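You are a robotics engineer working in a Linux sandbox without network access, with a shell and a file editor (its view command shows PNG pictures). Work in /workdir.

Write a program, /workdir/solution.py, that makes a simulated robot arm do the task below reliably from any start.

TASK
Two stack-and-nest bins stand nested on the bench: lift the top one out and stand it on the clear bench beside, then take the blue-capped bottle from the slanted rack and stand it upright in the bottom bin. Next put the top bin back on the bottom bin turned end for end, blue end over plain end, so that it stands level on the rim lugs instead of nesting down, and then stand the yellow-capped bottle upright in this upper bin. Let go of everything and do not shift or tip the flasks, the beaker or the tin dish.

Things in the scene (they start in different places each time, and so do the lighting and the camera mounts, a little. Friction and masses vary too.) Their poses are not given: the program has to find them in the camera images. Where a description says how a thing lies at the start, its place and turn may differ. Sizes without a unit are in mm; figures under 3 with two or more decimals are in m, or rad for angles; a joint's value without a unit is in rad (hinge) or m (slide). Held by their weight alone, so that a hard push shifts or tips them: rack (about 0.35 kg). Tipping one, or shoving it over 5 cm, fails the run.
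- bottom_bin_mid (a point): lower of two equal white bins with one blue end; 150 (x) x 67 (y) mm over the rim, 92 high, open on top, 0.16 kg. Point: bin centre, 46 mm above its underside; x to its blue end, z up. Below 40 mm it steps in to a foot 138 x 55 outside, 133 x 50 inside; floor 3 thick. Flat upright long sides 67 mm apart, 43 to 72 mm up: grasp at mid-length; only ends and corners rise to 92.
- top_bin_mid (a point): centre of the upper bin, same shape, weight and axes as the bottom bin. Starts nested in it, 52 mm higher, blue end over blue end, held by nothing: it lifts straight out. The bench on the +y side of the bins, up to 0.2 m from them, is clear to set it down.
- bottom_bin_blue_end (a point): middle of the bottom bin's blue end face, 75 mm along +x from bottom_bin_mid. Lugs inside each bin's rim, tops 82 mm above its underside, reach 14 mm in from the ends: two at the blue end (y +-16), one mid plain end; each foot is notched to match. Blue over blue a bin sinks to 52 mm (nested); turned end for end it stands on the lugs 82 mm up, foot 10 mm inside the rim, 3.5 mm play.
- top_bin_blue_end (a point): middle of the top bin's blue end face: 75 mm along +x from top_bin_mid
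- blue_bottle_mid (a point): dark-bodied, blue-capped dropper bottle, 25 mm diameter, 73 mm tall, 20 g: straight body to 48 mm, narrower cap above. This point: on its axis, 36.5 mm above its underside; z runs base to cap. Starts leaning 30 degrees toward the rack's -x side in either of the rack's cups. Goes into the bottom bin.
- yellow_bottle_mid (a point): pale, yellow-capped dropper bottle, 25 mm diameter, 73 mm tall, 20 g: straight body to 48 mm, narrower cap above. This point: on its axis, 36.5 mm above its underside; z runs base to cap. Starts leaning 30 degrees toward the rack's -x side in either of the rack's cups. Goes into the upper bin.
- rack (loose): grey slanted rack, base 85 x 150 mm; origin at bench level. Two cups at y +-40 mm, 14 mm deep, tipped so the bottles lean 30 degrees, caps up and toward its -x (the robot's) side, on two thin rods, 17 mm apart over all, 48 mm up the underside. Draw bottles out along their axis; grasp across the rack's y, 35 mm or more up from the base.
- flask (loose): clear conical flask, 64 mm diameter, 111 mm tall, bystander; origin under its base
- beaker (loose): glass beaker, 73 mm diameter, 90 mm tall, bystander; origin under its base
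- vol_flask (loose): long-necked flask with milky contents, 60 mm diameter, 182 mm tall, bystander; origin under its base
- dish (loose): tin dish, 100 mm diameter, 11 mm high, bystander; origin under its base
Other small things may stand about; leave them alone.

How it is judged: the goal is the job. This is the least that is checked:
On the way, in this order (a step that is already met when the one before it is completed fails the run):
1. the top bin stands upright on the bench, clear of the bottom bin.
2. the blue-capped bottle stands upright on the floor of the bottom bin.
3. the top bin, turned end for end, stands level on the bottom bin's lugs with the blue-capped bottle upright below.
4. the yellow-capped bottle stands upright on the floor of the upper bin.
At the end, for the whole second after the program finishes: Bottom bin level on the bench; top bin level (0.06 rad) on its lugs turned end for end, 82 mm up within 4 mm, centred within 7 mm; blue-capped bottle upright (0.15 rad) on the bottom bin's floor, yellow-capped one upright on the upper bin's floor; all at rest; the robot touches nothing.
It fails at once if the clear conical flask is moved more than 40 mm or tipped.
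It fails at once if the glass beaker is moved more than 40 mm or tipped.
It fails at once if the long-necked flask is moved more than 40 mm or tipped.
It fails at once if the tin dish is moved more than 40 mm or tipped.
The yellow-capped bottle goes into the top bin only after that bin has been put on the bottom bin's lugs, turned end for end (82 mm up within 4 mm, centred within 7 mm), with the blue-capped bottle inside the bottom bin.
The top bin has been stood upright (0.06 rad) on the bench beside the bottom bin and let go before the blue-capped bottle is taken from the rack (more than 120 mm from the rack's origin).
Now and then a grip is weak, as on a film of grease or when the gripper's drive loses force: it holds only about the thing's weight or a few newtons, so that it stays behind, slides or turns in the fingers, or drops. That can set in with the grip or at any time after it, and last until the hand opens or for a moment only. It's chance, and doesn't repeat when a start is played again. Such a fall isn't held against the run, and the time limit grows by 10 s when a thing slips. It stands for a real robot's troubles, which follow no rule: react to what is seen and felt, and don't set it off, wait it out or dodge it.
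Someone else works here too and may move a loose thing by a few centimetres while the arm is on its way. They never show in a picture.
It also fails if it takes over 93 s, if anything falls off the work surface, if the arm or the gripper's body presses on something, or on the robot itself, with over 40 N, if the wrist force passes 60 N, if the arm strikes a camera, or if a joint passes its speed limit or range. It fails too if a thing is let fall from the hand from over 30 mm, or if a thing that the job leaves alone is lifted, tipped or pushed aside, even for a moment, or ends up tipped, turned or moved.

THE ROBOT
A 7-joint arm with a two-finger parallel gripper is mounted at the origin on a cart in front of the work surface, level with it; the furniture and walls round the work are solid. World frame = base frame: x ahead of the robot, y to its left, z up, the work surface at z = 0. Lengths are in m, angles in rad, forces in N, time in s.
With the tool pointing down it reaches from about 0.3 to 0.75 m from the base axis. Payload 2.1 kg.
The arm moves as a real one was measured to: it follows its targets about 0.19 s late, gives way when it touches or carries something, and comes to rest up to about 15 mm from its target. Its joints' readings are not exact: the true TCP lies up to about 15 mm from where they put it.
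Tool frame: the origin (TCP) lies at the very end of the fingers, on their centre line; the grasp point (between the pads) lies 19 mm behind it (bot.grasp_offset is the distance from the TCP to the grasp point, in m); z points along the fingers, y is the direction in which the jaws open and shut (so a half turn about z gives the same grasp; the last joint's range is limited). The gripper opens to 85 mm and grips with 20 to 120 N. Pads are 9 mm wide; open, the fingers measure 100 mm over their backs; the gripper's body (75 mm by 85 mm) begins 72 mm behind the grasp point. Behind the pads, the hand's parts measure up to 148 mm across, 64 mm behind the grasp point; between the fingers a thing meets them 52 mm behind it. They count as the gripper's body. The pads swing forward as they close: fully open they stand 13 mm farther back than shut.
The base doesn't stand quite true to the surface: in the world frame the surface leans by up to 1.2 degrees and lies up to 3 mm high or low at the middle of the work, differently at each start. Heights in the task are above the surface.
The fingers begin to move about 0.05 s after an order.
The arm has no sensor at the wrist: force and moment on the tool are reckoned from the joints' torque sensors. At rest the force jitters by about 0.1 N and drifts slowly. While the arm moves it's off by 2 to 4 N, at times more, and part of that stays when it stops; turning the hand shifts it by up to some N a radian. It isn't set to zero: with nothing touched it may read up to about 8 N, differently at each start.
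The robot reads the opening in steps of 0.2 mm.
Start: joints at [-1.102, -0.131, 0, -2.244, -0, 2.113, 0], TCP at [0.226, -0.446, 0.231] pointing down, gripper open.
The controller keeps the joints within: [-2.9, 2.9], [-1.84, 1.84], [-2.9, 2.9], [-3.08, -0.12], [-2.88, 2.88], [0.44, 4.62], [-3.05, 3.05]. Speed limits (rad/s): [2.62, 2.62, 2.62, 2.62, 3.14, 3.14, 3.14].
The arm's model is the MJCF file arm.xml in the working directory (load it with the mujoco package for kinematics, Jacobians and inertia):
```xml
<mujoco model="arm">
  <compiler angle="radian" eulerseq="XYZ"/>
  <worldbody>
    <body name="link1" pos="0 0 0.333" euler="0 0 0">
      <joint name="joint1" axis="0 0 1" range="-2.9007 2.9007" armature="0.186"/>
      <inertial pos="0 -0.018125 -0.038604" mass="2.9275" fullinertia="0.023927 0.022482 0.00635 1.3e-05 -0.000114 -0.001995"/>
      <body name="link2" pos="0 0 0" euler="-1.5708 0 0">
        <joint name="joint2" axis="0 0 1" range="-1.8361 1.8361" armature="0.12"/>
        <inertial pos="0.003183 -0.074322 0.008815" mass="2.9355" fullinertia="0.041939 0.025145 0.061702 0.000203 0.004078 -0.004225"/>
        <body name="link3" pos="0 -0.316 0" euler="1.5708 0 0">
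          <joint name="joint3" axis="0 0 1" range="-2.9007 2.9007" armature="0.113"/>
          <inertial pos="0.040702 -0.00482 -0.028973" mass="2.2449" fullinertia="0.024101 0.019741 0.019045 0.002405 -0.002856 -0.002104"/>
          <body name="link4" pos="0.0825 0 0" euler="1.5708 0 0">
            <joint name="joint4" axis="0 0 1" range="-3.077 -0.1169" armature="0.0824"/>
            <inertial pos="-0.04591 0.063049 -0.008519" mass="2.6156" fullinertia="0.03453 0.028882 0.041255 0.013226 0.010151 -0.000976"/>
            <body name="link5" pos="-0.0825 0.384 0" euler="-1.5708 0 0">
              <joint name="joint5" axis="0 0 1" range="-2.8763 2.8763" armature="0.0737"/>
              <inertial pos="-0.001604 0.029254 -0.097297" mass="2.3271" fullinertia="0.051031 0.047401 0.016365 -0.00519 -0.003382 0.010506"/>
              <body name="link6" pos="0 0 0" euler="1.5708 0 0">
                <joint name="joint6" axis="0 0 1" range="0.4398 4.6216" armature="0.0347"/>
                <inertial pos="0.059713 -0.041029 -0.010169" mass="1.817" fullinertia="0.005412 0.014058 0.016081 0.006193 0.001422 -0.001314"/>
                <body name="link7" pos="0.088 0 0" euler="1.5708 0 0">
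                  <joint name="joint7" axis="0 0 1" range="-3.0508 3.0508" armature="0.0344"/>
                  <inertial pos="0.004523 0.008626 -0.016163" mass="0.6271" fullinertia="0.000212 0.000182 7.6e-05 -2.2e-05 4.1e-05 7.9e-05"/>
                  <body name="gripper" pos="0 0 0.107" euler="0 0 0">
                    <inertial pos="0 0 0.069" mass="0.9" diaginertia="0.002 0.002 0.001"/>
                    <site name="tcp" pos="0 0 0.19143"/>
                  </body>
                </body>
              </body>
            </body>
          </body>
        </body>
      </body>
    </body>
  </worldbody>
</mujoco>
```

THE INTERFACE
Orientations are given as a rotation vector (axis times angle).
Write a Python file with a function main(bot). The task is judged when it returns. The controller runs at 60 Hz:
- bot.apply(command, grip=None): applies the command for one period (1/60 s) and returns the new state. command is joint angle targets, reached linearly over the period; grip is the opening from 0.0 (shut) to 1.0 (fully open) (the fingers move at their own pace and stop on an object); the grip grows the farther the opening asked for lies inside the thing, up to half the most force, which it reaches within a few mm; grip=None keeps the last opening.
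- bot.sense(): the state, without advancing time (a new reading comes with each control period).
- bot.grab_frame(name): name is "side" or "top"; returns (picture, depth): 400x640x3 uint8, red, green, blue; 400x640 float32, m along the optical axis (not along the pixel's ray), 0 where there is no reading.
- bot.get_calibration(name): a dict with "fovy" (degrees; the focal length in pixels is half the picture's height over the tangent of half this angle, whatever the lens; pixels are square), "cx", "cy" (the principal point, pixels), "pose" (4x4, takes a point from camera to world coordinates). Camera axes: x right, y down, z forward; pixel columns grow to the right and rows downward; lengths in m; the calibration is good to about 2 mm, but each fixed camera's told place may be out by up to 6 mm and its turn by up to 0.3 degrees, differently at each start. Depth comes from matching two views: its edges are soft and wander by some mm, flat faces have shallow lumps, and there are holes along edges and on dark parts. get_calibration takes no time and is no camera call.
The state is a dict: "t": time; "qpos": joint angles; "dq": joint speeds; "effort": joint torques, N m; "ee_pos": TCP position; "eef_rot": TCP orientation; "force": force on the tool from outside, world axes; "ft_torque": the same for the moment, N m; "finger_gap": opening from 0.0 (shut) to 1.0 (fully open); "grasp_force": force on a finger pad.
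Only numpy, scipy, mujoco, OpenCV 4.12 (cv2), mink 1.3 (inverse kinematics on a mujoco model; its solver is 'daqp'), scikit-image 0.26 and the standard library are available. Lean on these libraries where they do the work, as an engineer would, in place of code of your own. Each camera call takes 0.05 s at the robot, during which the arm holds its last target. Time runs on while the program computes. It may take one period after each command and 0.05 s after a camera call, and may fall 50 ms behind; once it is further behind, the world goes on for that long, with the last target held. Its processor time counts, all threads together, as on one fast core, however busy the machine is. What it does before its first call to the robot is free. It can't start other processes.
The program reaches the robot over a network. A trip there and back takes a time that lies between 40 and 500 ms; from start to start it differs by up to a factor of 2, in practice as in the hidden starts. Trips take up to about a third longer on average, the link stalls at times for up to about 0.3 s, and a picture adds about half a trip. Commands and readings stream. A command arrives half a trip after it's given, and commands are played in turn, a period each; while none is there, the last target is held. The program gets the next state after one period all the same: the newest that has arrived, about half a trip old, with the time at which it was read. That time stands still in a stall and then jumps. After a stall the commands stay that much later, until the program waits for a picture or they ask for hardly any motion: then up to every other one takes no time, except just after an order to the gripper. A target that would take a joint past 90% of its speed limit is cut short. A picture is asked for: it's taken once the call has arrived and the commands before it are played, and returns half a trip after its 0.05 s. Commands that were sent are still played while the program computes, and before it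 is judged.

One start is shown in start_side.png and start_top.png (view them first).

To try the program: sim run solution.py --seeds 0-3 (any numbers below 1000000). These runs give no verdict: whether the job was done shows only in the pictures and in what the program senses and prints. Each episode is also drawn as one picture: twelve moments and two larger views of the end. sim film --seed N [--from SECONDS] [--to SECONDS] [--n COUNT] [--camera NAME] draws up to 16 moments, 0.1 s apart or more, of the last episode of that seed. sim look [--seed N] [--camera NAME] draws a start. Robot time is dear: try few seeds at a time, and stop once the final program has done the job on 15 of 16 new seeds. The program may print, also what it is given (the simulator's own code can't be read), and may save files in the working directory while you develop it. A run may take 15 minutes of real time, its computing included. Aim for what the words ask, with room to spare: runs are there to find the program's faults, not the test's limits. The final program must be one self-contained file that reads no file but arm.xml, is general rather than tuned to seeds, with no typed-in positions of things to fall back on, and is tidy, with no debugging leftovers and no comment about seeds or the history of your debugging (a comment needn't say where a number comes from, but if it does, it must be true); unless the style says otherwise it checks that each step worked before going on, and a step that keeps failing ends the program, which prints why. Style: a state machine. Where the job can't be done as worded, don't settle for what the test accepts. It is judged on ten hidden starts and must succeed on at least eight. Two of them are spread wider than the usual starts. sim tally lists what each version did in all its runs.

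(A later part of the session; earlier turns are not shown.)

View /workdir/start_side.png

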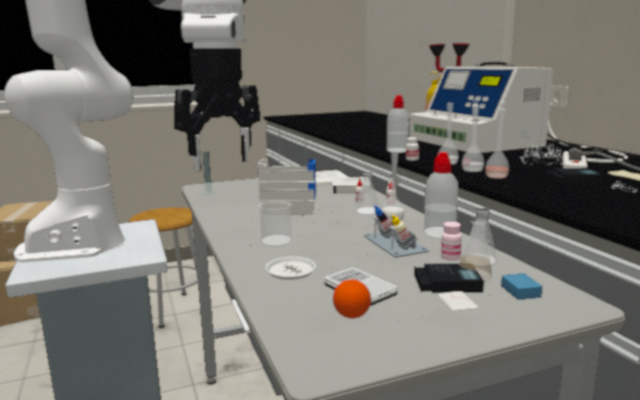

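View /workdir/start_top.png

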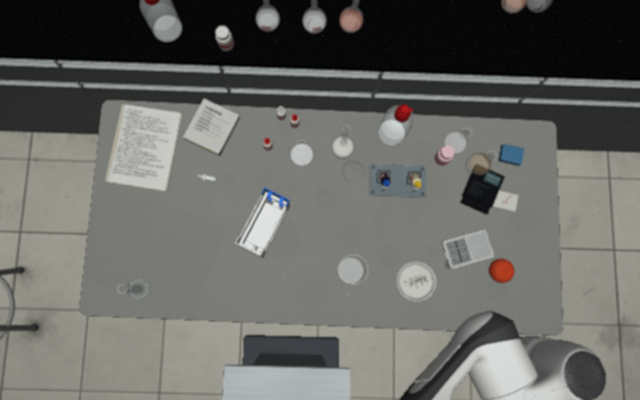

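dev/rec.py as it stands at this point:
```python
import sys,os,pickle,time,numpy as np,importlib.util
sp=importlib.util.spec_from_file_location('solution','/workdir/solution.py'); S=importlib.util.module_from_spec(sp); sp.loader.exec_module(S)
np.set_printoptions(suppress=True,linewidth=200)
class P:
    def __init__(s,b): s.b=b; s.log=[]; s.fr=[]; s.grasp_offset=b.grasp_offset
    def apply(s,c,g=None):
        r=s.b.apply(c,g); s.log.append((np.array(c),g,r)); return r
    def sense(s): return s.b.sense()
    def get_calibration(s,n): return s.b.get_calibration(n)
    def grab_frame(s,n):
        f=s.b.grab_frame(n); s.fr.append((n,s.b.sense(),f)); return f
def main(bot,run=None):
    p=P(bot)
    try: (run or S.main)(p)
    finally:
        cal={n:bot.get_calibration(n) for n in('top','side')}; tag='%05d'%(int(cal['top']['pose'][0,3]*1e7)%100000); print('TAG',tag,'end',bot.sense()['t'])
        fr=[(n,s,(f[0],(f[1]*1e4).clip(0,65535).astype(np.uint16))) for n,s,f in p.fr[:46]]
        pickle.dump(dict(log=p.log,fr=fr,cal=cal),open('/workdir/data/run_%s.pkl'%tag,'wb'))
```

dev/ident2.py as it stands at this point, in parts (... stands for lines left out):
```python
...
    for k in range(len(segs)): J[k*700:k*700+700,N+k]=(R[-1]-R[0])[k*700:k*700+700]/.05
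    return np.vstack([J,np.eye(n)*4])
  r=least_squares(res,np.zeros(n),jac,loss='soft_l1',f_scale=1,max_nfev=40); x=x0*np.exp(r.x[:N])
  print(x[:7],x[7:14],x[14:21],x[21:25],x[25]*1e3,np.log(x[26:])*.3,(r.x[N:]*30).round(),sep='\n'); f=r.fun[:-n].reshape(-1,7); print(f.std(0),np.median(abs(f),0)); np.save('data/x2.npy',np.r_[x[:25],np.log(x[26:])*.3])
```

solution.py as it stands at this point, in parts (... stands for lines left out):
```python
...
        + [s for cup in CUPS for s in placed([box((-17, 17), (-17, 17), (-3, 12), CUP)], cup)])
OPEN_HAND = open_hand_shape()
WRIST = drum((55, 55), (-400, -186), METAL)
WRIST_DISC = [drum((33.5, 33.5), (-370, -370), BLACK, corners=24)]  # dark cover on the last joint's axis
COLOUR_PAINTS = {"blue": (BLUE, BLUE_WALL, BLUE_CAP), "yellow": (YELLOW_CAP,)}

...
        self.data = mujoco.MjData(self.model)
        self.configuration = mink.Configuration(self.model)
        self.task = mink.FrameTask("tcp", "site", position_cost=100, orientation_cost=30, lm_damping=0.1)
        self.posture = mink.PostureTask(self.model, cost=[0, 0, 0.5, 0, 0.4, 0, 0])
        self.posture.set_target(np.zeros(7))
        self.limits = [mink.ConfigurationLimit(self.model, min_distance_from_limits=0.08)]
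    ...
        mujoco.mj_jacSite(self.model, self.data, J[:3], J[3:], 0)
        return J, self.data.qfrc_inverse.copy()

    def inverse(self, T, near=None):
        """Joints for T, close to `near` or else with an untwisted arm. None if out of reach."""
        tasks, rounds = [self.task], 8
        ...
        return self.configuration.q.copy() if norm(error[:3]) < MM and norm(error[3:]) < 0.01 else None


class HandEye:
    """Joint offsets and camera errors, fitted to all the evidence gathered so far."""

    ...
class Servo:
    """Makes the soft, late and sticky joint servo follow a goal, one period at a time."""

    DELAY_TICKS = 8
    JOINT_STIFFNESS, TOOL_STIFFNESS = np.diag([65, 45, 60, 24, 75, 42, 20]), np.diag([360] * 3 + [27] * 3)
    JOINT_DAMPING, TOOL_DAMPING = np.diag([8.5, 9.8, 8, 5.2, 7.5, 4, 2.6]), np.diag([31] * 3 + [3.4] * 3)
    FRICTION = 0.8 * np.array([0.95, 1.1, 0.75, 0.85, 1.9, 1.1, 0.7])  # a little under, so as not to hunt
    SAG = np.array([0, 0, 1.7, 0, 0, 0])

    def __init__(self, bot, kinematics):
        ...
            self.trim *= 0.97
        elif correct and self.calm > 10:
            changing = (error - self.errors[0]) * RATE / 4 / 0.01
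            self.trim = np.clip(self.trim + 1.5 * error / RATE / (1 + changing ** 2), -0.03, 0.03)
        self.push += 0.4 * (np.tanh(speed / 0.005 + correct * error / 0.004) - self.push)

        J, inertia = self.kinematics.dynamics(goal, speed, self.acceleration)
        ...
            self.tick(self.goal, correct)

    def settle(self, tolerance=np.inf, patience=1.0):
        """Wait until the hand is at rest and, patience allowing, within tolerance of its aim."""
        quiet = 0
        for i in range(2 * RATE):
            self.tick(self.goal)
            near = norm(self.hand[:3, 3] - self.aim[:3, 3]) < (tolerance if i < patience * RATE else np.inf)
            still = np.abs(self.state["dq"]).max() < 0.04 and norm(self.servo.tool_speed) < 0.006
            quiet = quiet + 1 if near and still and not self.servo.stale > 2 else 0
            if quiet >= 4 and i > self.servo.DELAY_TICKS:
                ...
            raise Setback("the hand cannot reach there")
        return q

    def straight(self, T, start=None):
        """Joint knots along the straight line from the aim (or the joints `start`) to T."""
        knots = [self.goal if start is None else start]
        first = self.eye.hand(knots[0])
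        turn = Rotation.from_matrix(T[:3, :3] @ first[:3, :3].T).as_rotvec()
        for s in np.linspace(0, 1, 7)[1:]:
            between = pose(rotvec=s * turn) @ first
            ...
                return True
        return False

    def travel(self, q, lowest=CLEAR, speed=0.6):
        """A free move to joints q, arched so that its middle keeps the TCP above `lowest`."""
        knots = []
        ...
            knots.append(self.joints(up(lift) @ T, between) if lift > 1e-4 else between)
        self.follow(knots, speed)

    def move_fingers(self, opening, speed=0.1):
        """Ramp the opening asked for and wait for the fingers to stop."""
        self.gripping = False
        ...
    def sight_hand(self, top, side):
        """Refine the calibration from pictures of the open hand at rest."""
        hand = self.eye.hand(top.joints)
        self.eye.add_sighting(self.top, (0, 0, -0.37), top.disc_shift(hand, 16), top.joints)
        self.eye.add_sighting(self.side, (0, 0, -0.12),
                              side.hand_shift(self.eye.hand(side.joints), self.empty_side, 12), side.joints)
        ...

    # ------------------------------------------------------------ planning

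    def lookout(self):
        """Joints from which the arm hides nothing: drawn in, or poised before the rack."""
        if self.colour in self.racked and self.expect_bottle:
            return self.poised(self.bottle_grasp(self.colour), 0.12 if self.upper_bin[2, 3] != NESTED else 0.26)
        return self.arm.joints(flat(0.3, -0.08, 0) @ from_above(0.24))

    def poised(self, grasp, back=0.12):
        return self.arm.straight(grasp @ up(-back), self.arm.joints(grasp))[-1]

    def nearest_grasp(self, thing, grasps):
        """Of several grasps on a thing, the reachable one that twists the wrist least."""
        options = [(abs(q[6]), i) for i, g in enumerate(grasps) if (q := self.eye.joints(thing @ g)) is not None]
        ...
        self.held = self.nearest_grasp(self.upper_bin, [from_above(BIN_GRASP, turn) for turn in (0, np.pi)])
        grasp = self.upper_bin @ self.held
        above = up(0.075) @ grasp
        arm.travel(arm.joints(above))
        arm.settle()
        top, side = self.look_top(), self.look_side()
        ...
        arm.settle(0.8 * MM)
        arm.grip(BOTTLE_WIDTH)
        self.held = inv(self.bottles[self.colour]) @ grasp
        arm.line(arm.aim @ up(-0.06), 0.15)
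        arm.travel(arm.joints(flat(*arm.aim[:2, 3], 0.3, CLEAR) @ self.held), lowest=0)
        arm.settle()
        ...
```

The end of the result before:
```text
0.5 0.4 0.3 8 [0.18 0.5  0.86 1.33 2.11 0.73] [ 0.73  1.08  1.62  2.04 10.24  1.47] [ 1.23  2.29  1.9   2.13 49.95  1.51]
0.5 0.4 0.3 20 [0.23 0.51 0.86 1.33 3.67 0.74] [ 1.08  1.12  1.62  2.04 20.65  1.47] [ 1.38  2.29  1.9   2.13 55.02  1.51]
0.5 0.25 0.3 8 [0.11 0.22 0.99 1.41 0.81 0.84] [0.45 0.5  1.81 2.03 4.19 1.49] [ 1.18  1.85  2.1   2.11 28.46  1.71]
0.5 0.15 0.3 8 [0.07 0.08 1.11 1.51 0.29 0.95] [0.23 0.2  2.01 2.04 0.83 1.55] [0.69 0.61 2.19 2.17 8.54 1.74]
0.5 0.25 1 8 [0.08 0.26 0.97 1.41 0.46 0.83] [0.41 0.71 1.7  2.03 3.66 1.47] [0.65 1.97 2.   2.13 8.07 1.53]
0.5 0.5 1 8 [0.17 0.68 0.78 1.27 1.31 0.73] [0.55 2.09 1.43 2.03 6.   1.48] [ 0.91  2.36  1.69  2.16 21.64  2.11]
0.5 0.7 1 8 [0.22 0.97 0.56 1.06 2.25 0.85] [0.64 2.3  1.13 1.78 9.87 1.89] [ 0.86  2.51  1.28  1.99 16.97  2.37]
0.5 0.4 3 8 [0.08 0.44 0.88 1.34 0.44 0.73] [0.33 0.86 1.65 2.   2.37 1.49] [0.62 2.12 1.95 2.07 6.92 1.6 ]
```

```bash
cd /workdir; cat > dev/ed.py <<'E'
s=open('/workdir/solution.py').read()
def rep(a,b):
    global s
    assert a in s,a
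    s=s.replace(a,b)
def between(a,b,new):
    global s
    i=s.index(a); j=s.index(b,i); s=s[:i]+new+s[j:]
def save(): open('/workdir/solution.py','w').write(s)
E
python - <<'E'
exec(open('dev/ed.py').read())
rep("(-370, -370)","(-373.5, -373.5)"); rep("(0, 0, -0.37)","(0, 0, -0.3735)")
rep("cost=[0, 0, 0.5, 0, 0.4, 0, 0]","cost=[0, 0, 0.8, 0, 0.2, 0, 0]")
between("    def travel(","    def move_fingers",'''    def travel(self, T, lowest=CLEAR, speed=0.7):
        """A free move to T, arched so that the TCP is no lower than `lowest` half way."""
        start, end, q = self.aim[:3, 3], T[:3, 3], self.joints(T)
        arch = max(0, lowest - (start[2] + end[2]) / 2) * min(1, norm(end - start) / 0.15)
        knots = []
        for s in np.linspace(0, 1, 7):
            near = (1 - s) * self.goal + s * q
            between = self.eye.hand(near)
            between[:3, 3] = (1 - s) * start + s * end + (0, 0, 4 * s * (1 - s) * arch)
            knots.append(self.joints(between, near))
        self.follow(knots, speed)

''')
import re
s=re.sub(r"arm\.travel\(arm\.joints\((.*)\)(, lowest=.*)\)",r"arm.travel(\1\2)",s)
rep("arm.travel(arm.joints(above))","arm.travel(above)")
between("    def lookout(self):","    def nearest_grasp",'''    def lookout(self):
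        """A pose in which the arm hides nothing: drawn in, or poised before the rack."""
        if self.colour in self.racked and self.expect_bottle:
            return self.bottle_grasp(self.colour) @ up(-0.24 if self.upper_bin[2, 3] == NESTED else -0.12)
        return flat(0.3, -0.08, 0) @ from_above(0.24)

''')
rep('''    def straight(self, T, start=None):
        """Joint knots along the straight line from the aim (or the joints `start`) to T."""
        knots = [self.goal if start is None else start]
        first = self.eye.hand(knots[0])
''','''    def straight(self, T):
        """Joint knots along the straight line from the aim to T."""
        knots, first = [self.goal], self.aim
''')
rep("arm.line(arm.aim @ up(-0.06), 0.15)","arm.line(arm.aim @ up(-0.11), 0.2)")
rep("error / 0.004)","error / self.E0)"); rep("self.trim + 1.5 * error","self.trim + self.KI * error"); rep("    DELAY_TICKS = 8\n","    DELAY_TICKS = 8\n    E0, KI = 0.004, 1.5\n")
save()
E
cat > dev/sur.py <<'E'
import sys; sys.path.insert(0,'.')
from solution import *; import io,contextlib
from multiprocessing import Pool
np.set_printoptions(precision=2,suppress=True,linewidth=220)
x1=np.r_[57.33,46.82,65.03,28.28,73.72,36.48,16.59,8.25,10.07,8.09,5.48,6.94,3.88,2.22,.82,1.18,.81,.85,2.05,.99,.58,316,23.5,24.6,3.06,-.17,1.45,-.2,-.62,.09,-.28,.08]
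PS=[x1,np.load('data/x2.npy')]
class Fake:
    def __init__(s,x,q,delay):
        s.m=mujoco.MjModel.from_xml_path('arm.xml'); s.m.opt.gravity[:]=0; s.m.opt.timestep=1/240; s.m.opt.integrator=3; s.x=x
        s.m.dof_damping[:]=x[7:14]; s.m.dof_frictionloss[:]=x[14:21]; s.m.dof_solimp[:,:2]=.998; s.d=mujoco.MjData(s.m); s.d.qpos[:]=q; s.Q=deque([q]*delay); s.j=np.zeros((6,7)); s.log=[]
    def sense(s): return dict(t=s.d.time,qpos=s.d.qpos.copy(),dq=s.d.qvel.copy(),force=np.zeros(3),finger_gap=1.)
    def apply(s,c,g):
        s.Q.append(c); c=s.Q.popleft(); x=s.x; d=s.d; j=s.j
        for _ in range(4):
            mujoco.mj_step1(s.m,d); mujoco.mj_jacSite(s.m,d,j[:3],j[3:],0); e=c-d.qpos
            d.qfrc_applied[:]=x[:7]*e+j.T@(np.repeat(x[21:23],3)*(j@e)-np.repeat(x[23:25],3)*(j@d.qvel))+x[25:]; mujoco.mj_step2(s.m,d)
        s.log.append(d.qpos.copy()); return s.sense()
class Eye:
    def __init__(s,K): s.hand=K.forward; s.joints=K.inverse; s.kinematics=K
def trial(P,N=20,verbose=False):
    Servo.E0,Servo.KI=P[:2]; Servo.SAG=np.array([0,0,P[2],0,0,0]); K=Kinematics(); rng=np.random.default_rng(0); out=[]
    for k in range(N):
        x,y,yaw=rng.uniform(.48,.68),rng.uniform(-.36,-.1),rng.uniform(-.55,.55); G=flat(x,y,yaw)@CUPS[0]@from_above(.023)
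        Bn=flat(rng.uniform(.46,.56),rng.uniform(0,.25),rng.uniform(-.6,.6))@from_above(.16)
        b=Fake(PS[k%2],K.inverse(Bn),7+k//2%2); a=Arm(Servo(b,K),Eye(K)); r=[]
        def lat(T): return norm((inv(T)@a.hand)[:2,3])*1e3
        def el(): n=len(b.log); b.log=[]; return n/60
        try:
          with contextlib.redirect_stdout(io.StringIO()):
            a.travel(G@up(-.12)); r.append(el()); a.settle(); r.append(el()); a.line(G@up(-.06)); a.settle(); r.append(el()); a.line(G,.12)
            r.append(max(norm((inv(G)@K.forward(q))[:2,3]) for q in b.log)*1e3); r.append(el()); a.wait(.4); r.append(lat(G)); a.wait(.4); r.append(lat(G)); el()
            a.line(G@up(-.11),.2); r.append(max(norm((inv(G)@K.forward(q))[:2,3]) for q in b.log[:40])*1e3); r.append(el())
            a.travel(flat(*a.aim[:2,3],.3)@from_above(.228),0); r.append(el()); a.travel(Bn); a.settle(); r.append(el()); a.line(up(-.03)@Bn,.14); T=a.aim; a.wait(.4); r.append(lat(T)); a.wait(.4); r.append(lat(T)); r.append((a.hand-T)[2,3]*1e3)
          out.append(r)
        except Setback as e: print(x,y,yaw,len(r),e)
    return P,np.mean(out,0),np.max(out,0)
if __name__=='__main__':
    print('t_trav t_set t_line | dev t_in lat.4 lat.8 | devout t_out t_up t_back | lat.4 lat.8 z')
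    for r in Pool(4).starmap(trial,[(p,40) for p in itertools.product((.004,.002,.001),(1.5,3),(2.6,))]): print(r[0],'\n',r[1],'\n',r[2])
E
OMP_NUM_THREADS=1 python dev/sur.py
```

```text
t_trav t_set t_line | dev t_in lat.4 lat.8 | devout t_out t_up t_back | lat.4 lat.8 z
(0.004, 1.5, 2.6) 
 [1.79 0.17 0.97 1.81 0.94 1.28 1.18 1.83 1.41 1.09 1.82 1.25 1.13 0.03] 
 [2.42 0.23 2.17 3.29 1.1  2.4  1.99 2.67 5.32 1.73 4.58 2.25 2.09 0.65]
(0.004, 3, 2.6) 
 [ 1.79  0.17  0.97  1.53  0.94  1.09  0.67  1.57  1.41  1.09  1.83  0.8   0.54 -0.17] 
 [2.42 0.23 2.17 2.71 1.1  2.13 1.19 2.52 5.32 1.73 4.58 1.74 1.07 1.  ]
(0.002, 1.5, 2.6) 
 [1.79 0.18 0.98 1.81 0.94 1.27 0.98 1.8  1.41 1.09 1.83 1.19 1.15 0.17] 
 [2.42 0.27 2.17 3.36 1.1  2.34 1.58 2.55 5.32 1.73 4.58 2.14 1.94 0.83]
(0.002, 3, 2.6) 
 [ 1.79  0.18  0.98  1.53  0.94  1.07  0.53  1.53  1.41  1.09  1.84  0.68  0.53 -0.02] 
 [2.42 0.27 2.17 2.79 1.1  2.02 0.87 2.52 5.32 1.73 4.58 1.57 1.04 1.03]
(0.001, 1.5, 2.6) 
 [1.79 0.18 0.99 1.79 0.94 1.24 0.91 1.8  1.41 1.09 1.83 1.15 1.1  0.21] 
 [2.42 0.27 2.17 3.43 1.1  2.42 1.47 2.49 5.32 1.73 4.58 2.01 1.66 1.02]
(0.001, 3, 2.6) 
 [1.79 0.18 0.99 1.51 0.94 1.02 0.43 1.57 1.41 1.09 1.84 0.63 0.5  0.06] 
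 [2.42 0.27 2.17 2.83 1.1  2.05 0.93 2.53 5.32 1.73 4.58 1.2  0.91 0.68]
```

```bash
cd /workdir; cat > dev/post.py <<'E'
import sys; sys.path.insert(0,'.')
from solution import *
np.set_printoptions(precision=2,suppress=True,linewidth=220)
K=Kinematics(); rng=np.random.default_rng(0)
cases=[(rng.uniform(.46,.70),rng.uniform(-.38,-.08),rng.uniform(-.65,.65)) for _ in range(400)]
def ik(T,near,n,damp,tasks):
    K.configuration.update(near); K.task.set_target(mink.SE3.from_matrix(T))
    for _ in range(n): K.configuration.integrate_inplace(mink.solve_ik(K.configuration,tasks,1.,'daqp',damp,limits=K.limits),1.)
    return K.configuration.q.copy()
for oc,damp,n in ((30,.3,8),(10,1,4),(5,1,4),(5,3,4),(3,1,4)):
    out=[]; fail=0
    for x,y,yaw in cases:
        K.task.set_orientation_cost(30)
        G=flat(x,y,yaw)@CUPS[0]@from_above(.023); q=K.inverse(G@up(-.12))
        if q is None: fail+=1; continue
        P=[q]; K.task.set_orientation_cost(oc)
        bs=np.r_[np.linspace(.12,0,13)[1:],np.linspace(0,.11,7)[1:]]
        for b in bs: P.append(ik(G@up(-b),P[-1],n,damp,[K.task]))
        P=np.array(P); er=np.array([[norm(e[:3,3]),norm(Rotation.from_matrix(e[:3,:3]).as_rotvec())] for e in [inv(G@up(-b))@K.forward(p) for b,p in zip(bs,P[1:])]])
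        out.append((abs(np.diff(P[:13],axis=0)).max()*12,abs(np.diff(P[12:],axis=0)).max()*6,abs(P[-1,2]),abs(P[-1]-P[1]).max(),er[:,0].max()*1e3,er[:,1].max(),er[11,1]))
    print(oc,damp,n,fail,np.mean(out,0),np.percentile(out,97,0),np.max(out,0))
E
python dev/post.py
```

```text
30 0.3 8 0 [0.85 0.71 0.06 0.05 0.02 0.   0.  ] [5.42 3.62 0.27 0.28 0.   0.   0.  ] [9.52 7.35 2.28 2.5  6.76 0.02 0.  ]
10 1 4 0 [0.73 0.57 0.07 0.06 0.08 0.   0.  ] [3.96 1.9  0.3  0.55 1.02 0.02 0.  ] [6.49 4.95 2.35 2.43 3.25 0.04 0.01]
5 1 4 0 [0.62 0.45 0.07 0.1  0.05 0.01 0.  ] [2.37 1.11 0.43 0.96 0.38 0.05 0.01] [5.11 1.44 0.91 1.35 1.43 0.12 0.05]
5 3 4 0 [0.51 0.4  0.07 0.13 0.07 0.01 0.01] [1.67 0.79 0.35 0.89 0.38 0.07 0.04] [2.61 1.24 0.55 1.12 0.64 0.13 0.09]
3 1 4 0 [0.52 0.41 0.07 0.12 0.03 0.01 0.01] [1.7  0.81 0.37 0.89 0.17 0.07 0.04] [2.71 1.3  0.55 1.15 0.47 0.13 0.08]
```

```bash
cd /workdir; python - <<'E'
exec(open('dev/ed.py').read())
between("    def inverse(","class HandEye",'''    def solve(self, T, start, tasks, damping, rounds, slack):
        self.configuration.update(start)
        self.task.set_target(mink.SE3.from_matrix(T))
        for _ in range(rounds):
            step = mink.solve_ik(self.configuration, tasks, 1.0, "daqp", damping, limits=self.limits)
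            self.configuration.integrate_inplace(step, 1.0)
        error = self.task.compute_error(self.configuration)
        return self.configuration.q.copy() if norm(error[:3]) < 2 * MM and norm(error[3:]) < slack else None

    def inverse(self, T, near=None):
        """Joints for T, or None if it is out of reach. Without `near` the arm is kept untwisted.
        With it the joints move little, and the hand may tilt a bit where the wrist is straight."""
        if near is not None:
            self.task.set_orientation_cost(5)
            return self.solve(T, near, [self.task], damping=2.0, rounds=5, slack=0.15)
        azimuth = np.arctan2(T[1, 3], T[0, 3])
        twist = np.clip(wrap(azimuth - np.arctan2(T[0, 1], -T[1, 1])), -2.9, 2.9)
        self.task.set_orientation_cost(30)
        return self.solve(T, np.array([azimuth, 0.1, 0, -2.3, 0, 2.5, twist]), [self.task, self.posture],
                          damping=0.3, rounds=30, slack=0.01)


''')
rep("self.E0","0.002"); rep("self.KI","2.5"); rep("    E0, KI = 0.004, 1.5\n",""); rep("0, 0, 1.7, 0","0, 0, 2.8, 0")
rep('''            near = norm(self.hand[:3, 3] - self.aim[:3, 3]) < (tolerance if i < patience * RATE else np.inf)
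''','''            near = i > patience * RATE or norm(transform(inv(self.aim), self.hand[:3, 3]) * (1, 1, 0.3)) < tolerance
''')
rep('''within tolerance of its aim."""''','''within tolerance of its aim.
        Errors along the fingers count less."""''')
save()
E
sed -i 's/itertools.product((.004,.002,.001),(1.5,3),(2.6,))/[(0,0,2.8)]/' dev/sur.py; OMP_NUM_THREADS=1 python dev/sur.py; time sim run dev/rec.py --seeds 2,4,5,6 > out.txt; sed -e 's/array//g; s/, dtype=float32//g; s/np.float64//g' out.txt | grep -v "sight \["
```

```text
t_trav t_set t_line | dev t_in lat.4 lat.8 | devout t_out t_up t_back | lat.4 lat.8 z
(0, 0, 2.8) 
 [1.75 0.18 0.87 1.76 0.93 1.24 0.69 1.56 1.02 1.14 1.83 0.84 0.72 0.06] 
 [2.4  0.27 1.1  3.03 0.93 2.3  1.1  2.54 1.07 1.97 4.55 1.83 1.25 0.85]
seed 2: ran (60.84 s, 1.88 s of it while the program computed)
  peaks (forces smoothed over 0.04 s; joint_speed as a share of its limit): {'wrist_N': 7.67, 'joint_speed': 0.64}
  printed:
       bin [0.5092 0.0649 0.052 ] -0.405 0.95
       bin [ 0.423  -0.2694  0.    ] -0.14 0.29
       rack [ 0.531  -0.2653] -0.356 0.92
       bottles {'blue': (([ 0.5241, -0.3054,  0.0175]), (0.87)), 'yellow': (([ 0.552 , -0.2304,  0.0175]), (0.87))}
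       cal [ 0.  0.  0.  0.  0.  0.  0.  0.  1.  1. -1. -0. -1.  1. -1.  0.  1.  2.  0.] 0.9
      0.2 s  SURVEY
       settle 9 [0.3 0.6 0.1]
       bin [0.509 0.065 0.052] -0.405 0.96
       rack [ 0.5311 -0.2653] -0.356 0.92
       bottles {'blue': (([ 0.5242, -0.3054,  0.0175]), (0.87)), 'yellow': (([ 0.5521, -0.2304,  0.0175]), (0.87))}
       sight hand -0.3735 (([ 0.63, -2.84]), ([0.35, 0.33]))
       sight hand -0.12 (([0.37, 0.87]), ([0.29, 0.37]))
       cal [-0.  5.  1.  0. -2. -5. -0. -1.  3.  1. -0.  1. -0.  0. -0.  1.  1.  1.  2.] 0.9
       sight hand -0.09 (([-1.87, -0.23]), ([0.34, 0.31]))
       cal [  6.   4.  -1.   1.   5. -13.  -0.  -1.   2.   2.  -1.   2.   0.   0.  -0.   1.   0.   2.   1.] 0.9
      2.0 s  GRASP_BIN
       settle 17 [4.2 1.2 2. ]
       sight hand -0.3735 (([ 2.26, -1.03]), ([0.3 , 0.31]))
       sight hand -0.12 (([ 0.11, -0.47]), ([0.29, 0.52]))
       cal [  2.  -2.  -1.  -6.  12. -15.   0.  -2.   5.   2.  -1.   2.  -2.  -2.   0.   2.  -0.   1.   1.] 1.0
       off [0.06 0.14]
       settle 11 [-1.4 -0.  -1.1]
       settle 12 [-0.3 -1.  -0.8]
       grip 64.7 67.2
      6.8 s  PARK_BIN
       park [ 0.    0.14 -0.  ] 0.035 0.061
       settle 28 [-0.7 -2.3 -2.3]
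       down [-0.5  0.2  1.5]
     13.4 s  SURVEY
       settle 9 [ 0.3  0.3 -1.1]
       bin [0.5091 0.0649 0.    ] -0.406 0.96
       bin [0.5045 0.2072 0.    ] 2.736 0.92
       rack [ 0.5311 -0.2653] -0.357 0.92
       bottles {'blue': (([ 0.5242, -0.3054,  0.0175]), (0.87)), 'yellow': (([ 0.5521, -0.2304,  0.0175]), (0.87))}
       carry [ 5.5  0.3 -1.4]
       sight hand -0.3735 (([-0.08, -0.1 ]), ([0.32, 0.32]))
       sight hand -0.12 (([0.09, 0.16]), ([0.29, 0.36]))
       cal [  0.   1.   3.  -8.  20. -11.  -4.  -2.   6.   4.  -0.   2.  -1.  -1.   1.   2.  -1.   1.  -0.] 0.8
       sight hand -0.09 (([-0.15, -0.  ]), ([0.34, 0.3 ]))
       cal [  1.   0.   3.  -8.  20. -12.  -4.  -2.   6.   3.  -0.   2.  -1.  -1.   1.   2.  -1.   1.  -0.] 1.0
     15.8 s  GRASP_BOTTLE
       settle 15 [-0.3  0.7  0.3]
       off [-0.03  0.41]
       settle 11 [-0.1 -0.  -0.9]
       grip 21.4 58.8
       settle 20 [4.4 2.3 1.1]
       off [-1.3   0.39]
     22.6 s  STOW_BOTTLE
       settle 20 [ 1.2 -2.3  0.2]
       off [-0.13  0.54]
       off [-0.21 -0.6 ]
       settle 28 [ 0.9 -3.2  0.6]
       down [-0.1 -0.5 -5.1]
     29.0 s  SURVEY
       settle 21 [1.1 0.3 3.4]
       bin [0.509  0.0648 0.    ] -0.407 0.95
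       bin [0.5046 0.2072 0.    ] 2.739 0.92
       rack [ 0.5307 -0.2655] -0.365 0.86
       bottles {'blue': (([0.5077, 0.0648, 0.003 ]), (1.0)), 'yellow': (([ 0.552 , -0.2308,  0.0175]), (0.87))}
       sight hand -0.3735 (([0.02, 2.  ]), ([0.29, 0.27]))
       sight hand -0.12 None
       cal [ -0.  -6.   5.  -5.  18. -21.  -2.  -2.   5.   1.  -0.   2.  -1.  -1.  -1.   1.   1.   0.  -0.] 3.8
     31.0 s  GRASP_BIN
       settle 9 [-0.8 -1.1  0.6]
       sight hand -0.3735 (([0.36, 0.04]), ([0.31, 0.32]))
       sight hand -0.12 (([-0.13,  0.11]), ([0.29, 0.65]))
       cal [ -1.  -7.   5.  -5.  19. -21.  -2.  -2.   5.   0.  -0.   1.  -1.  -1.  -0.   2.   1.   0.  -0.] 3.8
       off [-0.09  0.41]
       settle 12 [ 0.4  0.6 -0.7]
       settle 16 [-0.4 -0.8 -1. ]
       grip 64.7 67.4
     37.0 s  STACK_BIN
       settle 21 [-0.9  0.  -2.6]
       off [-0.25  0.47]
       off [0.42 0.65]
       settle 40 [ 0.1 -0.7 -0.4]
       seat [-0.4  0.6  0.3]
     42.2 s  SURVEY
       settle 20 [ 1.7 -0.4 -0.9]
       bin [0.5095 0.0648 0.082 ] 2.737 0.94
       rack [ 0.5306 -0.2654] -0.364 0.85
       bottles {'yellow': (([ 0.5519, -0.2307,  0.0175]), (0.87))}
       sight hand -0.3735 (([-0.44,  0.2 ]), ([0.33, 0.33]))
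       sight hand -0.12 (([-0.15,  0.14]), ([0.3 , 0.35]))
       cal [  0.  -5.   4.  -6.  19. -18.  -3.  -2.   5.   1.  -0.   1.  -1.  -1.  -0.   2.   1.   1.  -1.] 4.5
       sight hand -0.09 (([-0.39,  0.14]), ([0.41, 0.38]))
       cal [  0.  -4.   4.  -6.  19. -18.  -3.  -2.   5.   1.  -1.   2.  -1.  -2.  -0.   2.   1.   1.  -1.] 4.5
       off [-0.18  0.5 ]
     44.4 s  GRASP_BOTTLE
       settle 14 [-0.   0.7 -2. ]
       off [ 0.28 -0.32]
       settle 64 [-0.5 -0.2 -0.5]
       grip 21.2 58.8
       settle 14 [2.9 0.4 1.3]
       off [-1.13  0.83]
     51.5 s  STOW_BOTTLE
       settle 15 [ 1.5 -2.1  1.2]
       off [-0.06  0.37]
       off [0.11 0.15]
       settle 24 [ 0.3 -1.2 -0.5]
       down [ 0.  -0.6 -3.2]
     57.6 s  SURVEY
       settle 15 [ 1.3 -0.3  3.6]
       bin [0.5095 0.0648 0.082 ] 2.737 0.93
       bottles {'yellow': (([0.5094, 0.0643, 0.085 ]), (1.0))}
       sight hand -0.3735 (([ 0.48, -0.74]), ([0.28, 0.27]))
       sight hand -0.12 None
       cal [  1.  -2.   2.  -7.  19. -14.  -3.  -3.   5.   2.  -1.   2.  -1.  -2.   0.   2.  -0.   1.  -1.] 5.9
       off [-0.02  0.43]
    Done: both bottles stand in the restacked bins.
    TAG 96453 end 59.4167
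seed 4: ran (59.87 s, 1.57 s of it while the program computed)
  peaks (forces smoothed over 0.04 s; joint_speed as a share of its limit): {'wrist_N': 7.1, 'joint_speed': 0.67}
  printed:
       bin [0.5162 0.071  0.052 ] -0.562 0.96
       rack [ 0.6478 -0.1813] 0.051 0.89
       bottles {'blue': (([ 0.6533, -0.1409,  0.0175]), (0.87)), 'yellow': (([ 0.6573, -0.2208,  0.0175]), (0.87))}
       cal [ 0.  0.  0.  0.  0.  0.  0.  2. -1. -1.  2.  2. -3. -1.  1.  2. -1.  1.  1.] 1.1
      0.3 s  SURVEY
       settle 14 [ 0.3 -0.5 -1.8]
       bin [0.5163 0.071  0.052 ] -0.563 0.96
       rack [ 0.6478 -0.1813] 0.051 0.89
       bottles {'blue': (([ 0.6533, -0.1409,  0.0175]), (0.87)), 'yellow': (([ 0.6573, -0.2208,  0.0175]), (0.87))}
       sight hand -0.3735 (([-0.32, -0.53]), ([0.31, 0.32]))
       sight hand -0.12 (([-0.05,  5.66]), ([0.28, 0.42]))
       cal [-0.  8. -0. -8.  0.  3. -0.  2. -2. -5.  1.  1. -4. -2. -1.  0.  1.  1.  0.] 1.5
       sight hand -0.09 (([-2.33,  0.26]), ([0.42, 0.32]))
       cal [ 6.  7.  0. -7. 10. -5.  0. -0. -4. -5. -0.  2. -4. -3. -1. -1.  1.  1. -1.] 2.2
      2.2 s  GRASP_BIN
       settle 23 [3.  1.4 1.2]
       sight hand -0.3735 (([ 0.32, -0.8 ]), ([0.28, 0.29]))
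       sight hand -0.12 (([-0.3 , -0.66]), ([0.31, 0.74]))
       cal [ 5.  8.  1. -8. 15. -6.  0.  0. -3. -4.  0.  2. -6. -4. -1. -1.  0.  1. -1.] 1.6
       off [-0.59 -0.11]
       settle 12 [-1.7 -0.1 -1. ]
       settle 12 [-0.5  0.3 -0.9]
       grip 64.7 67.5
      7.3 s  PARK_BIN
       park [-0.02  0.17 -0.  ] 0.038 0.066
       settle 25 [ 0.2 -1.3 -1.9]
       down [-0.2  0.4  1.2]
     13.9 s  SURVEY
       settle 11 [-0.3  0.3 -0.9]
       bin [0.4965 0.2408 0.    ] 2.582 0.92
       bin [0.516 0.071 0.   ] -0.563 0.95
       rack [ 0.6478 -0.1813] 0.051 0.9
       bottles {'blue': (([ 0.6532, -0.1409,  0.0175]), (0.87)), 'yellow': (([ 0.6573, -0.2208,  0.0175]), (0.87))}
       carry [-0.1  0.2 -3.8]
       sight hand -0.3735 (([-0.02,  0.44]), ([0.29, 0.32]))
       sight hand -0.12 (([-0.03, -0.4 ]), ([0.28, 0.35]))
       cal [ 5.  7.  1. -8. 15. -6. -3.  0. -3. -4.  0.  2. -6. -4. -1. -1.  0.  2. -1.] 1.7
       sight hand -0.09 (([-0.35,  0.05]), ([0.4 , 0.32]))
       cal [ 5.  6.  0. -8. 15. -7. -3.  0. -3. -4. -0.  2. -6. -4. -1. -1.  0.  1. -1.] 1.7
     15.7 s  GRASP_BOTTLE
       settle 19 [-0.1  0.1 -2. ]
       off [ 0.28 -0.23]
       settle 19 [-0.2  0.8  0. ]
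       grip 21.4 58.9
       settle 28 [ 1.8 -0.8  1. ]
       off [-0.91 -0.92]
     22.2 s  STOW_BOTTLE
       settle 15 [ 0.5 -1.8 -0.6]
       off [-0.36 -0.16]
       off [-0.35 -0.33]
       settle 9 [-0.  -0.   0.2]
       down [ 0.4 -0.4 -3.7]
     28.1 s  SURVEY
       settle 29 [-0.   0.4 -0.5]
       bin [0.5159 0.0709 0.    ] -0.563 0.94
       bin [0.4964 0.2408 0.    ] 2.583 0.92
       rack [ 0.6478 -0.182 ] 0.054 0.78
       bottles {'blue': (([0.5146, 0.0698, 0.003 ]), (1.0)), 'yellow': (([ 0.6575, -0.2215,  0.0175]), (0.87))}
       sight hand -0.3735 (([-0.32,  0.31]), ([0.26, 0.26]))
       sight hand -0.12 None
       cal [  3.   5.   2.  -6.  14. -10.  -3.   1.  -3.  -5.  -0.   1.  -7.  -4.  -2.  -1.   1.   1.  -1.] 1.7
     30.1 s  GRASP_BIN
       settle 9 [-0.1 -1.8  0.4]
       sight hand -0.3735 (([ 0.71, -0.11]), ([0.31, 0.3 ]))
       sight hand -0.12 (([-0.17, -0.22]), ([0.34, 0.88]))
       cal [  3.   3.   4.  -8.  17. -10.  -4.   1.  -3.  -5.  -0.   1.  -7.  -4.  -2.  -0.   1.   1.  -1.] 1.5
       off [-0.26 -0.11]
       settle 12 [-0.1  0.5 -0.8]
       settle 20 [-0.2  0.4 -1.5]
       grip 64.9 66.6
     36.2 s  STACK_BIN
       settle 23 [-0.1 -1.  -2.7]
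       off [-0.42 -0.11]
       off [ 0.14 -0.05]
       settle 47 [-0.5  0.2 -0.5]
       seat [-0.3 -0.3  0.4]
     41.8 s  SURVEY
       settle 17 [-0.5  0.3 -1. ]
       bin [0.5163 0.0709 0.082 ] 2.579 0.93
       rack [ 0.6479 -0.182 ] 0.053 0.76
       bottles {'yellow': (([ 0.6575, -0.2215,  0.0175]), (0.87))}
       sight hand -0.3735 (([0.28, 0.16]), ([0.33, 0.28]))
       sight hand -0.12 (([ 0.08, -0.  ]), ([0.4 , 0.44]))
       cal [  2.   4.   5.  -7.  17. -11.  -5.   1.  -3.  -5.  -0.   1.  -7.  -4.  -2.  -0.   1.   1.  -1.] 1.5
       sight hand -0.09 (([0.1 , 0.61]), ([1.8 , 0.42]))
       cal [  2.   5.   4.  -7.  16. -10.  -4.   1.  -3.  -5.   0.   1.  -8.  -4.  -2.  -0.   1.   2.  -1.] 1.6
       off [-0.36 -0.25]
     44.2 s  GRASP_BOTTLE
       settle 18 [-0.2  0.3 -1.7]
       off [-0.02 -0.62]
       settle 18 [-0.3  0.7  0.4]
       grip 21.4 58.8
       settle 27 [ 1.3 -1.   1.1]
       off [-0.57 -1.01]
     50.3 s  STOW_BOTTLE
       settle 10 [ 0.9 -3.1  0.7]
       off [-0.36 -0.24]
       off [-0.18 -1.17]
       settle 9 [ 0.1 -0.6  0.4]
       down [-0.1 -0.8 -3.6]
     56.2 s  SURVEY
       settle 31 [0.8 0.2 3.4]
       bin [0.5162 0.0709 0.082 ] 2.578 0.92
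       bottles {'yellow': (([0.5173, 0.0711, 0.085 ]), (1.0))}
       sight hand -0.3735 (([-0.19,  0.76]), ([0.25, 0.26]))
       sight hand -0.12 None
       cal [  2.   4.   5.  -5.  16. -12.  -5.   1.  -3.  -5.   0.   1.  -8.  -4.  -2.  -0.   1.   2.  -1.] 2.0
       off [-0.35 -0.25]
    Done: both bottles stand in the restacked bins.
    TAG 64136 end 58.45
seed 5: ran (70.93 s, 1.83 s of it while the program computed)
  peaks (forces smoothed over 0.04 s; joint_speed as a share of its limit): {'wrist_N': 6.96, 'joint_speed': 0.64}
  printed:
       bin [0.5046 0.1755 0.052 ] -0.118 0.95
       rack [ 0.5477 -0.2208] -0.272 0.9
       bottles {'blue': (([ 0.5441, -0.2613,  0.0175]), (0.87)), 'yellow': (([ 0.5656, -0.1842,  0.0175]), (0.87))}
       cal [ 0.  0.  0.  0.  0.  0.  0. -1. -0. -2.  0.  0. -1.  1.  2. -0. -1.  2.  1.] 1.9
      0.3 s  SURVEY
       settle 9 [0.1 0.6 0.7]
       bin [0.5046 0.1755 0.052 ] -0.118 0.95
       rack [ 0.5477 -0.2208] -0.272 0.9
       bottles {'blue': (([ 0.5442, -0.2613,  0.0175]), (0.87)), 'yellow': (([ 0.5657, -0.1843,  0.0175]), (0.87))}
       sight hand -0.3735 (([-1.06, -0.72]), ([0.31, 0.32]))
       sight hand -0.12 (([-0.32,  4.24]), ([0.29, 0.34]))
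       cal [ 1.  4.  1. -7.  1.  1. -0. -0. -1. -5. -0. -1. -2.  0.  0. -2. -0.  2.  0.] 1.9
       sight hand -0.09 (([-1.8 , -0.79]), ([0.35, 0.29]))
       cal [10.  2. -2. -7. 11. -3. -0. -1. -2. -5. -1.  1. -1. -0. -0. -2. -1.  2.  1.] 1.9
      2.1 s  GRASP_BIN
       settle 11 [3.3 1.5 1.7]
       sight hand -0.3735 (([ 0.91, -2.37]), ([0.29, 0.31]))
       sight hand -0.12 (([ 0.28, -0.35]), ([0.28, 0.58]))
       cal [ 5.  4. -3. -6. 19. -6.  0.  0. -0. -4. -1.  1. -3. -0. -0. -3. -2.  2.  2.] 2.1
       off [ 0.11 -0.06]
       settle 11 [-1.1 -0.3 -0.9]
       settle 11 [ 0.2 -1.3 -0.6]
       grip 64.7 67.2
      7.2 s  PARK_BIN
       park [-0.02   0.155  0.15 ] 0.035 0.073
       settle 18 [ 0.3 -0.6 -1.3]
       down [-0.5  0.3  1.5]
     13.7 s  SURVEY
       settle 9 [ 0.5  0.7 -1.1]
       bin [0.5042 0.1753 0.    ] -0.12 0.95
       bin [0.4812 0.3283 0.    ] -3.103 0.9
       rack [ 0.5477 -0.2208] -0.27 0.9
       bottles {'blue': (([ 0.5443, -0.2613,  0.0175]), (0.87)), 'yellow': (([ 0.5656, -0.1842,  0.0175]), (0.87))}
       carry [ 3.9 -1.8 -7.8]
       sight hand -0.3735 (([0.03, 0.36]), ([0.3 , 0.32]))
       sight hand -0.12 (([ 0.15, -0.13]), ([0.28, 0.36]))
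       cal [ 6.  3. -2. -9. 19. -7. -4.  1.  0. -3. -1. -1. -3. -1.  1. -3. -2.  1.  1.] 2.2
       sight hand -0.09 (([ 0.15, -0.19]), ([0.35, 0.3 ]))
       cal [ 6.  3. -2. -9. 20. -6. -6.  1.  1. -2. -1. -1. -3. -1.  1. -3. -2.  1.  1.] 2.3
     16.8 s  GRASP_BOTTLE
       settle 14 [-0.3  0.1 -1.5]
       off [-0.07  0.04]
       settle 12 [ 0.3  0.3 -0.3]
       grip 21.6 58.8
       settle 23 [ 1.9 -2.   1.2]
       off [-1.55 -1.61]
     23.1 s  STOW_BOTTLE
       settle 19 [ 1.  -2.5  0.1]
       off [-0.06  0.11]
       off [-0.31 -1.28]
       settle 18 [ 0.6 -1.   0.1]
       down [ 0.1 -0.1 -5.8]
     29.5 s  SURVEY
       settle 37 [-0.3  0.1 -0.6]
       bin [0.5042 0.1753 0.    ] -0.12 0.93
       bin [0.481  0.3282 0.    ] -3.105 0.91
       rack [ 0.5473 -0.221 ] -0.278 0.81
       bottles {'blue': (([0.5028, 0.1728, 0.003 ]), (1.0)), 'yellow': (([ 0.5655, -0.1846,  0.0175]), (0.87))}
       sight hand -0.3735 (([-0.31, -0.29]), ([0.26, 0.27]))
       sight hand -0.12 (([-0.78, -0.61]), ([1.07, 1.29]))
       cal [ 5.  3. -1. -9. 20. -6. -6.  2.  1. -2. -1. -1. -3. -0.  1. -3. -2.  1.  1.] 2.3
     31.7 s  GRASP_BIN
       settle 9 [ 0.6 -2.4  1.1]
       sight hand -0.3735 (([-0.04, -0.22]), ([0.32, 0.31]))
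       sight hand -0.12 (([-0.16, -0.05]), ([0.28, 0.45]))
       cal [ 5.  3. -0. -9. 21. -7. -6.  2.  1. -2. -1. -2. -4. -1.  1. -3. -2.  1.  1.] 2.3
       off [0.08 0.1 ]
       settle 12 [ 0.9 -0.6 -0.7]
       settle 25 [ 0.3 -1.4 -0.7]
       grip 64.7 66.9
     38.0 s  STACK_BIN
       settle 28 [ 0.5 -2.4 -2.1]
       off [-0.09  0.24]
       off [ 0.32 -0.11]
       settle 41 [-0.2 -0.5 -0.4]
       seat [-0.4  0.   0.6]
     43.3 s  SURVEY
       settle 23 [ 1.3 -0.2 -0.5]
       bin [0.5066 0.1797 0.082 ] 2.898 0.52
     45.4 s  setback: the two bins are not both seen upright
     45.4 s  RECOVER
     46.6 s  SURVEY
       settle 31 [ 1.4 -0.7 -0. ]
       bin [0.5051 0.1748 0.082 ] 3.018 0.92
       rack [ 0.5474 -0.221 ] -0.276 0.8
       bottles {'yellow': (([ 0.5655, -0.1845,  0.0175]), (0.87))}
       sight hand -0.3735 (([ 0.06, -0.03]), ([0.3 , 0.31]))
       sight hand -0.12 (([0.53, 0.45]), ([0.32, 0.4 ]))
       cal [ 5.  3. -0. -7. 21. -9. -6.  2.  0. -3. -0. -2. -4. -1.  0. -2. -2.  2.  1.] 2.3
       sight hand -0.09 (([-0.2 , -0.18]), ([0.4 , 0.39]))
       cal [ 4.  3. -0. -7. 20. -9. -6.  2.  0. -3. -1. -2. -4. -1.  0. -2. -2.  2.  1.] 2.3
       off [ 0.01 -0.11]
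     48.0 s  GRASP_BOTTLE
       settle 33 [-0.6  0.4 -1.2]
       off [ 0.11 -1.16]
       settle 48 [-0.4 -0.2 -0.5]
       grip 21.4 58.8
       settle 25 [3.4 1.4 2.1]
       off [-1.2  -1.82]
     55.3 s  STOW_BOTTLE
       settle 19 [ 3.5 -1.7  1.3]
       off [ 0.01 -0.1 ]
       off [ 0.31 -1.5 ]
       settle 28 [ 0.3 -1.6 -0.2]
       down [-0.6 -0.2 -4.6]
     61.8 s  SURVEY
       settle 39 [-0.6  0.3 -0.9]
       bin [0.5064 0.18   0.082 ] 2.901 0.46
     64.0 s  setback: the two bins are not both seen upright
     64.0 s  RECOVER
     65.0 s  SURVEY
       settle 9 [-1.   0.3 -1.1]
       bin [0.5062 0.1799 0.082 ] 2.906 0.46
     65.8 s  setback: the two bins are not both seen upright
     65.8 s  RECOVER
     66.8 s  SURVEY
       settle 9 [-1.3  0.3 -1.3]
       bin [0.5065 0.1798 0.082 ] 2.892 0.46
     67.6 s  setback: the two bins are not both seen upright
     67.6 s  RECOVER
     68.6 s  SURVEY
       settle 9 [-1.4  0.3 -1.4]
       bin [0.5061 0.18   0.082 ] 2.899 0.46
     69.4 s  setback: the two bins are not both seen upright
    Stopped: SURVEY with the yellow bottle to go (the two bins are not both seen upright) keeps failing.
    TAG 41280 end 69.4917
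seed 6: ran (58.06 s, 1.51 s of it while the program computed)
  peaks (forces smoothed over 0.04 s; joint_speed as a share of its limit): {'wrist_N': 6.07, 'joint_speed': 0.69}
  printed:
       bin [0.5419 0.1342 0.052 ] -0.215 0.96
       rack [ 0.5542 -0.2376] 0.203 0.89
       bottles {'blue': (([ 0.5696, -0.2753,  0.0175]), (0.87)), 'yellow': (([ 0.5535, -0.197 ,  0.0175]), (0.87))}
       cal [ 0.  0.  0.  0.  0.  0.  0. -0. -1. -1.  1. -0.  1. -0.  1. -0. -1. -1. -1.] 0.8
      0.2 s  SURVEY
       settle 21 [0.5 0.9 0.3]
       bin [0.5419 0.1342 0.052 ] -0.215 0.96
       rack [ 0.5542 -0.2376] 0.203 0.89
       bottles {'blue': (([ 0.5697, -0.2753,  0.0175]), (0.87)), 'yellow': (([ 0.5535, -0.1969,  0.0175]), (0.87))}
       sight hand -0.3735 (([-1.  , -1.57]), ([0.46, 0.3 ]))
       sight hand -0.12 (([-0.11,  3.08]), ([0.27, 0.4 ]))
       cal [ 1.  5.  1. -4. -0. -1.  0. -0. -0. -2.  0. -1.  1. -1.  0. -1. -1. -2. -0.] 0.8
       sight hand -0.09 (([-1.16, -0.85]), ([0.52, 0.32]))
       cal [ 3.  4.  0. -4.  9. -5. -0. -1. -1. -2. -0.  0.  2. -0. -0. -1. -1. -2.  0.] 0.9
      2.2 s  GRASP_BIN
       settle 15 [2.8 1.7 1.5]
       sight hand -0.3735 (([-0.21,  0.22]), ([0.28, 0.3 ]))
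       sight hand -0.12 (([-0.71,  0.04]), ([0.32, 0.58]))
       cal [ 3.  5.  2. -4. 11. -5.  0. -1. -0. -2.  1. -0.  1. -0. -0. -1. -1. -1.  1.] 0.9
       off [ 0.29 -0.12]
       settle 12 [-1.7  0.7 -0.8]
       settle 11 [-0.4  0.2 -0.5]
       grip 64.7 67.1
      7.2 s  PARK_BIN
       park [-0.02   0.155 -0.15 ] 0.035 0.069
       settle 34 [ 0.6 -0.6 -1.2]
       down [-0.5 -0.6  1.5]
     14.1 s  SURVEY
       settle 19 [ 0.2  1.  -0.5]
       bin [0.5417 0.1342 0.    ] -0.216 0.95
       bin [0.519  0.2887 0.    ] 2.78 0.93
       rack [ 0.5542 -0.2377] 0.201 0.89
       bottles {'blue': (([ 0.5695, -0.2754,  0.0175]), (0.87)), 'yellow': (([ 0.5535, -0.197 ,  0.0175]), (0.87))}
       carry [ 3.  -2.3 -3.9]
       sight hand -0.3735 (([0.12, 0.05]), ([0.42, 0.3 ]))
       sight hand -0.12 (([ 0.02, -0.35]), ([0.27, 0.36]))
       cal [ 4.  4.  1. -6. 10. -8. -1. -0. -0. -1.  1. -1.  1. -1.  0. -0. -2. -1.  1.] 1.4
       sight hand -0.09 (([ 0.17, -0.4 ]), ([0.53, 0.34]))
       cal [ 4.  4.  2. -6. 13. -7. -3.  1.  0. -0.  1. -2.  1. -0.  1. -1. -1. -2.  0.] 1.0
     17.0 s  GRASP_BOTTLE
       settle 16 [-0.5  0.5 -1.3]
       off [-0.13  0.09]
       settle 17 [-0.3  0.6 -0.1]
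       grip 21.4 58.8
       settle 28 [3.5 1.8 1.5]
       off [-1.61 -1.28]
     23.6 s  STOW_BOTTLE
       settle 17 [ 0.8 -3.1 -0. ]
       off [0.33 0.  ]
       off [ 0.32 -0.29]
       settle 28 [ 0.5 -1.9  0.5]
       down [ 0.2 -0.8 -4.8]
     30.0 s  SURVEY
       settle 14 [2.2 0.3 2.4]
       bin [0.5416 0.1341 0.    ] -0.217 0.94
       bin [0.5189 0.2889 0.    ] 2.779 0.93
       rack [ 0.5541 -0.2393] 0.199 0.78
       bottles {'blue': (([0.5407, 0.1313, 0.003 ]), (1.0)), 'yellow': (([ 0.5536, -0.1986,  0.0175]), (0.87))}
       sight hand -0.3735 (([0.07, 0.42]), ([0.26, 0.28]))
       sight hand -0.12 None
       cal [ 5.  2.  1. -6. 12. -9. -3.  0.  0. -1.  1. -2.  2. -0.  1. -1. -1. -2.  0.] 1.0
     31.9 s  GRASP_BIN
       settle 9 [-0.2 -2.5  1. ]
       sight hand -0.3735 (([ 0.37, -0.25]), ([0.32, 0.32]))
       sight hand -0.12 (([0.57, 0.03]), ([0.33, 0.62]))
       cal [ 3.  2.  3. -6. 13. -9. -3.  0.  0. -1.  1. -2.  2. -0.  1. -2. -1. -2.  0.] 1.0
       off [ 0.19 -0.04]
       settle 12 [ 0.8  0.  -0.8]
       settle 11 [-0.2 -0.9 -0.8]
       grip 64.7 67.1
     37.9 s  STACK_BIN
       settle 21 [-0.1  1.  -2.2]
       off [ 0.14 -0.24]
       off [0.53 0.43]
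       settle 53 [-0.4  0.4 -0.5]
       seat [-1.6 -0.2  0.3]
     43.5 s  SURVEY
       settle 15 [ 1.5  0.1 -0.8]
       bin [0.5458 0.1466 0.082 ] 2.899 0.35
     45.8 s  setback: the two bins are not both seen upright
     45.8 s  RECOVER
     46.9 s  SURVEY
       settle 36 [ 0.5 -0.2 -0.5]
       bin [0.5453 0.1474 0.082 ] 2.901 0.35
     48.6 s  setback: the two bins are not both seen upright
     48.6 s  RECOVER
     49.8 s  SURVEY
       settle 30 [ 0.4  0.2 -0.7]
       bin [0.5457 0.1469 0.082 ] 2.898 0.35
     51.2 s  setback: the two bins are not both seen upright
     51.2 s  RECOVER
     52.4 s  SURVEY
       settle 30 [ 0.3  0.1 -0.8]
       bin [0.546 0.147 0.082] 2.906 0.35
     53.9 s  setback: the two bins are not both seen upright
     53.9 s  RECOVER
     55.0 s  SURVEY
       settle 31 [ 0.4  0.1 -0.6]
       bin [0.5463 0.1471 0.082 ] 2.91 0.34
     56.5 s  setback: the two bins are not both seen upright
    Stopped: SURVEY with the yellow bottle to go (the two bins are not both seen upright) keeps failing.
    TAG 15636 end 56.6083
seed 2 drawn, picture: /workdir/pics/film_15_2.png
seed 4 drawn, picture: /workdir/pics/film_15_4.png
seed 5 drawn, picture: /workdir/pics/film_15_5.png
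seed 6 drawn, picture: /workdir/pics/film_15_6.png
4 run

real	1m15.469s
user	0m0.021s
sys	0m0.004s
```

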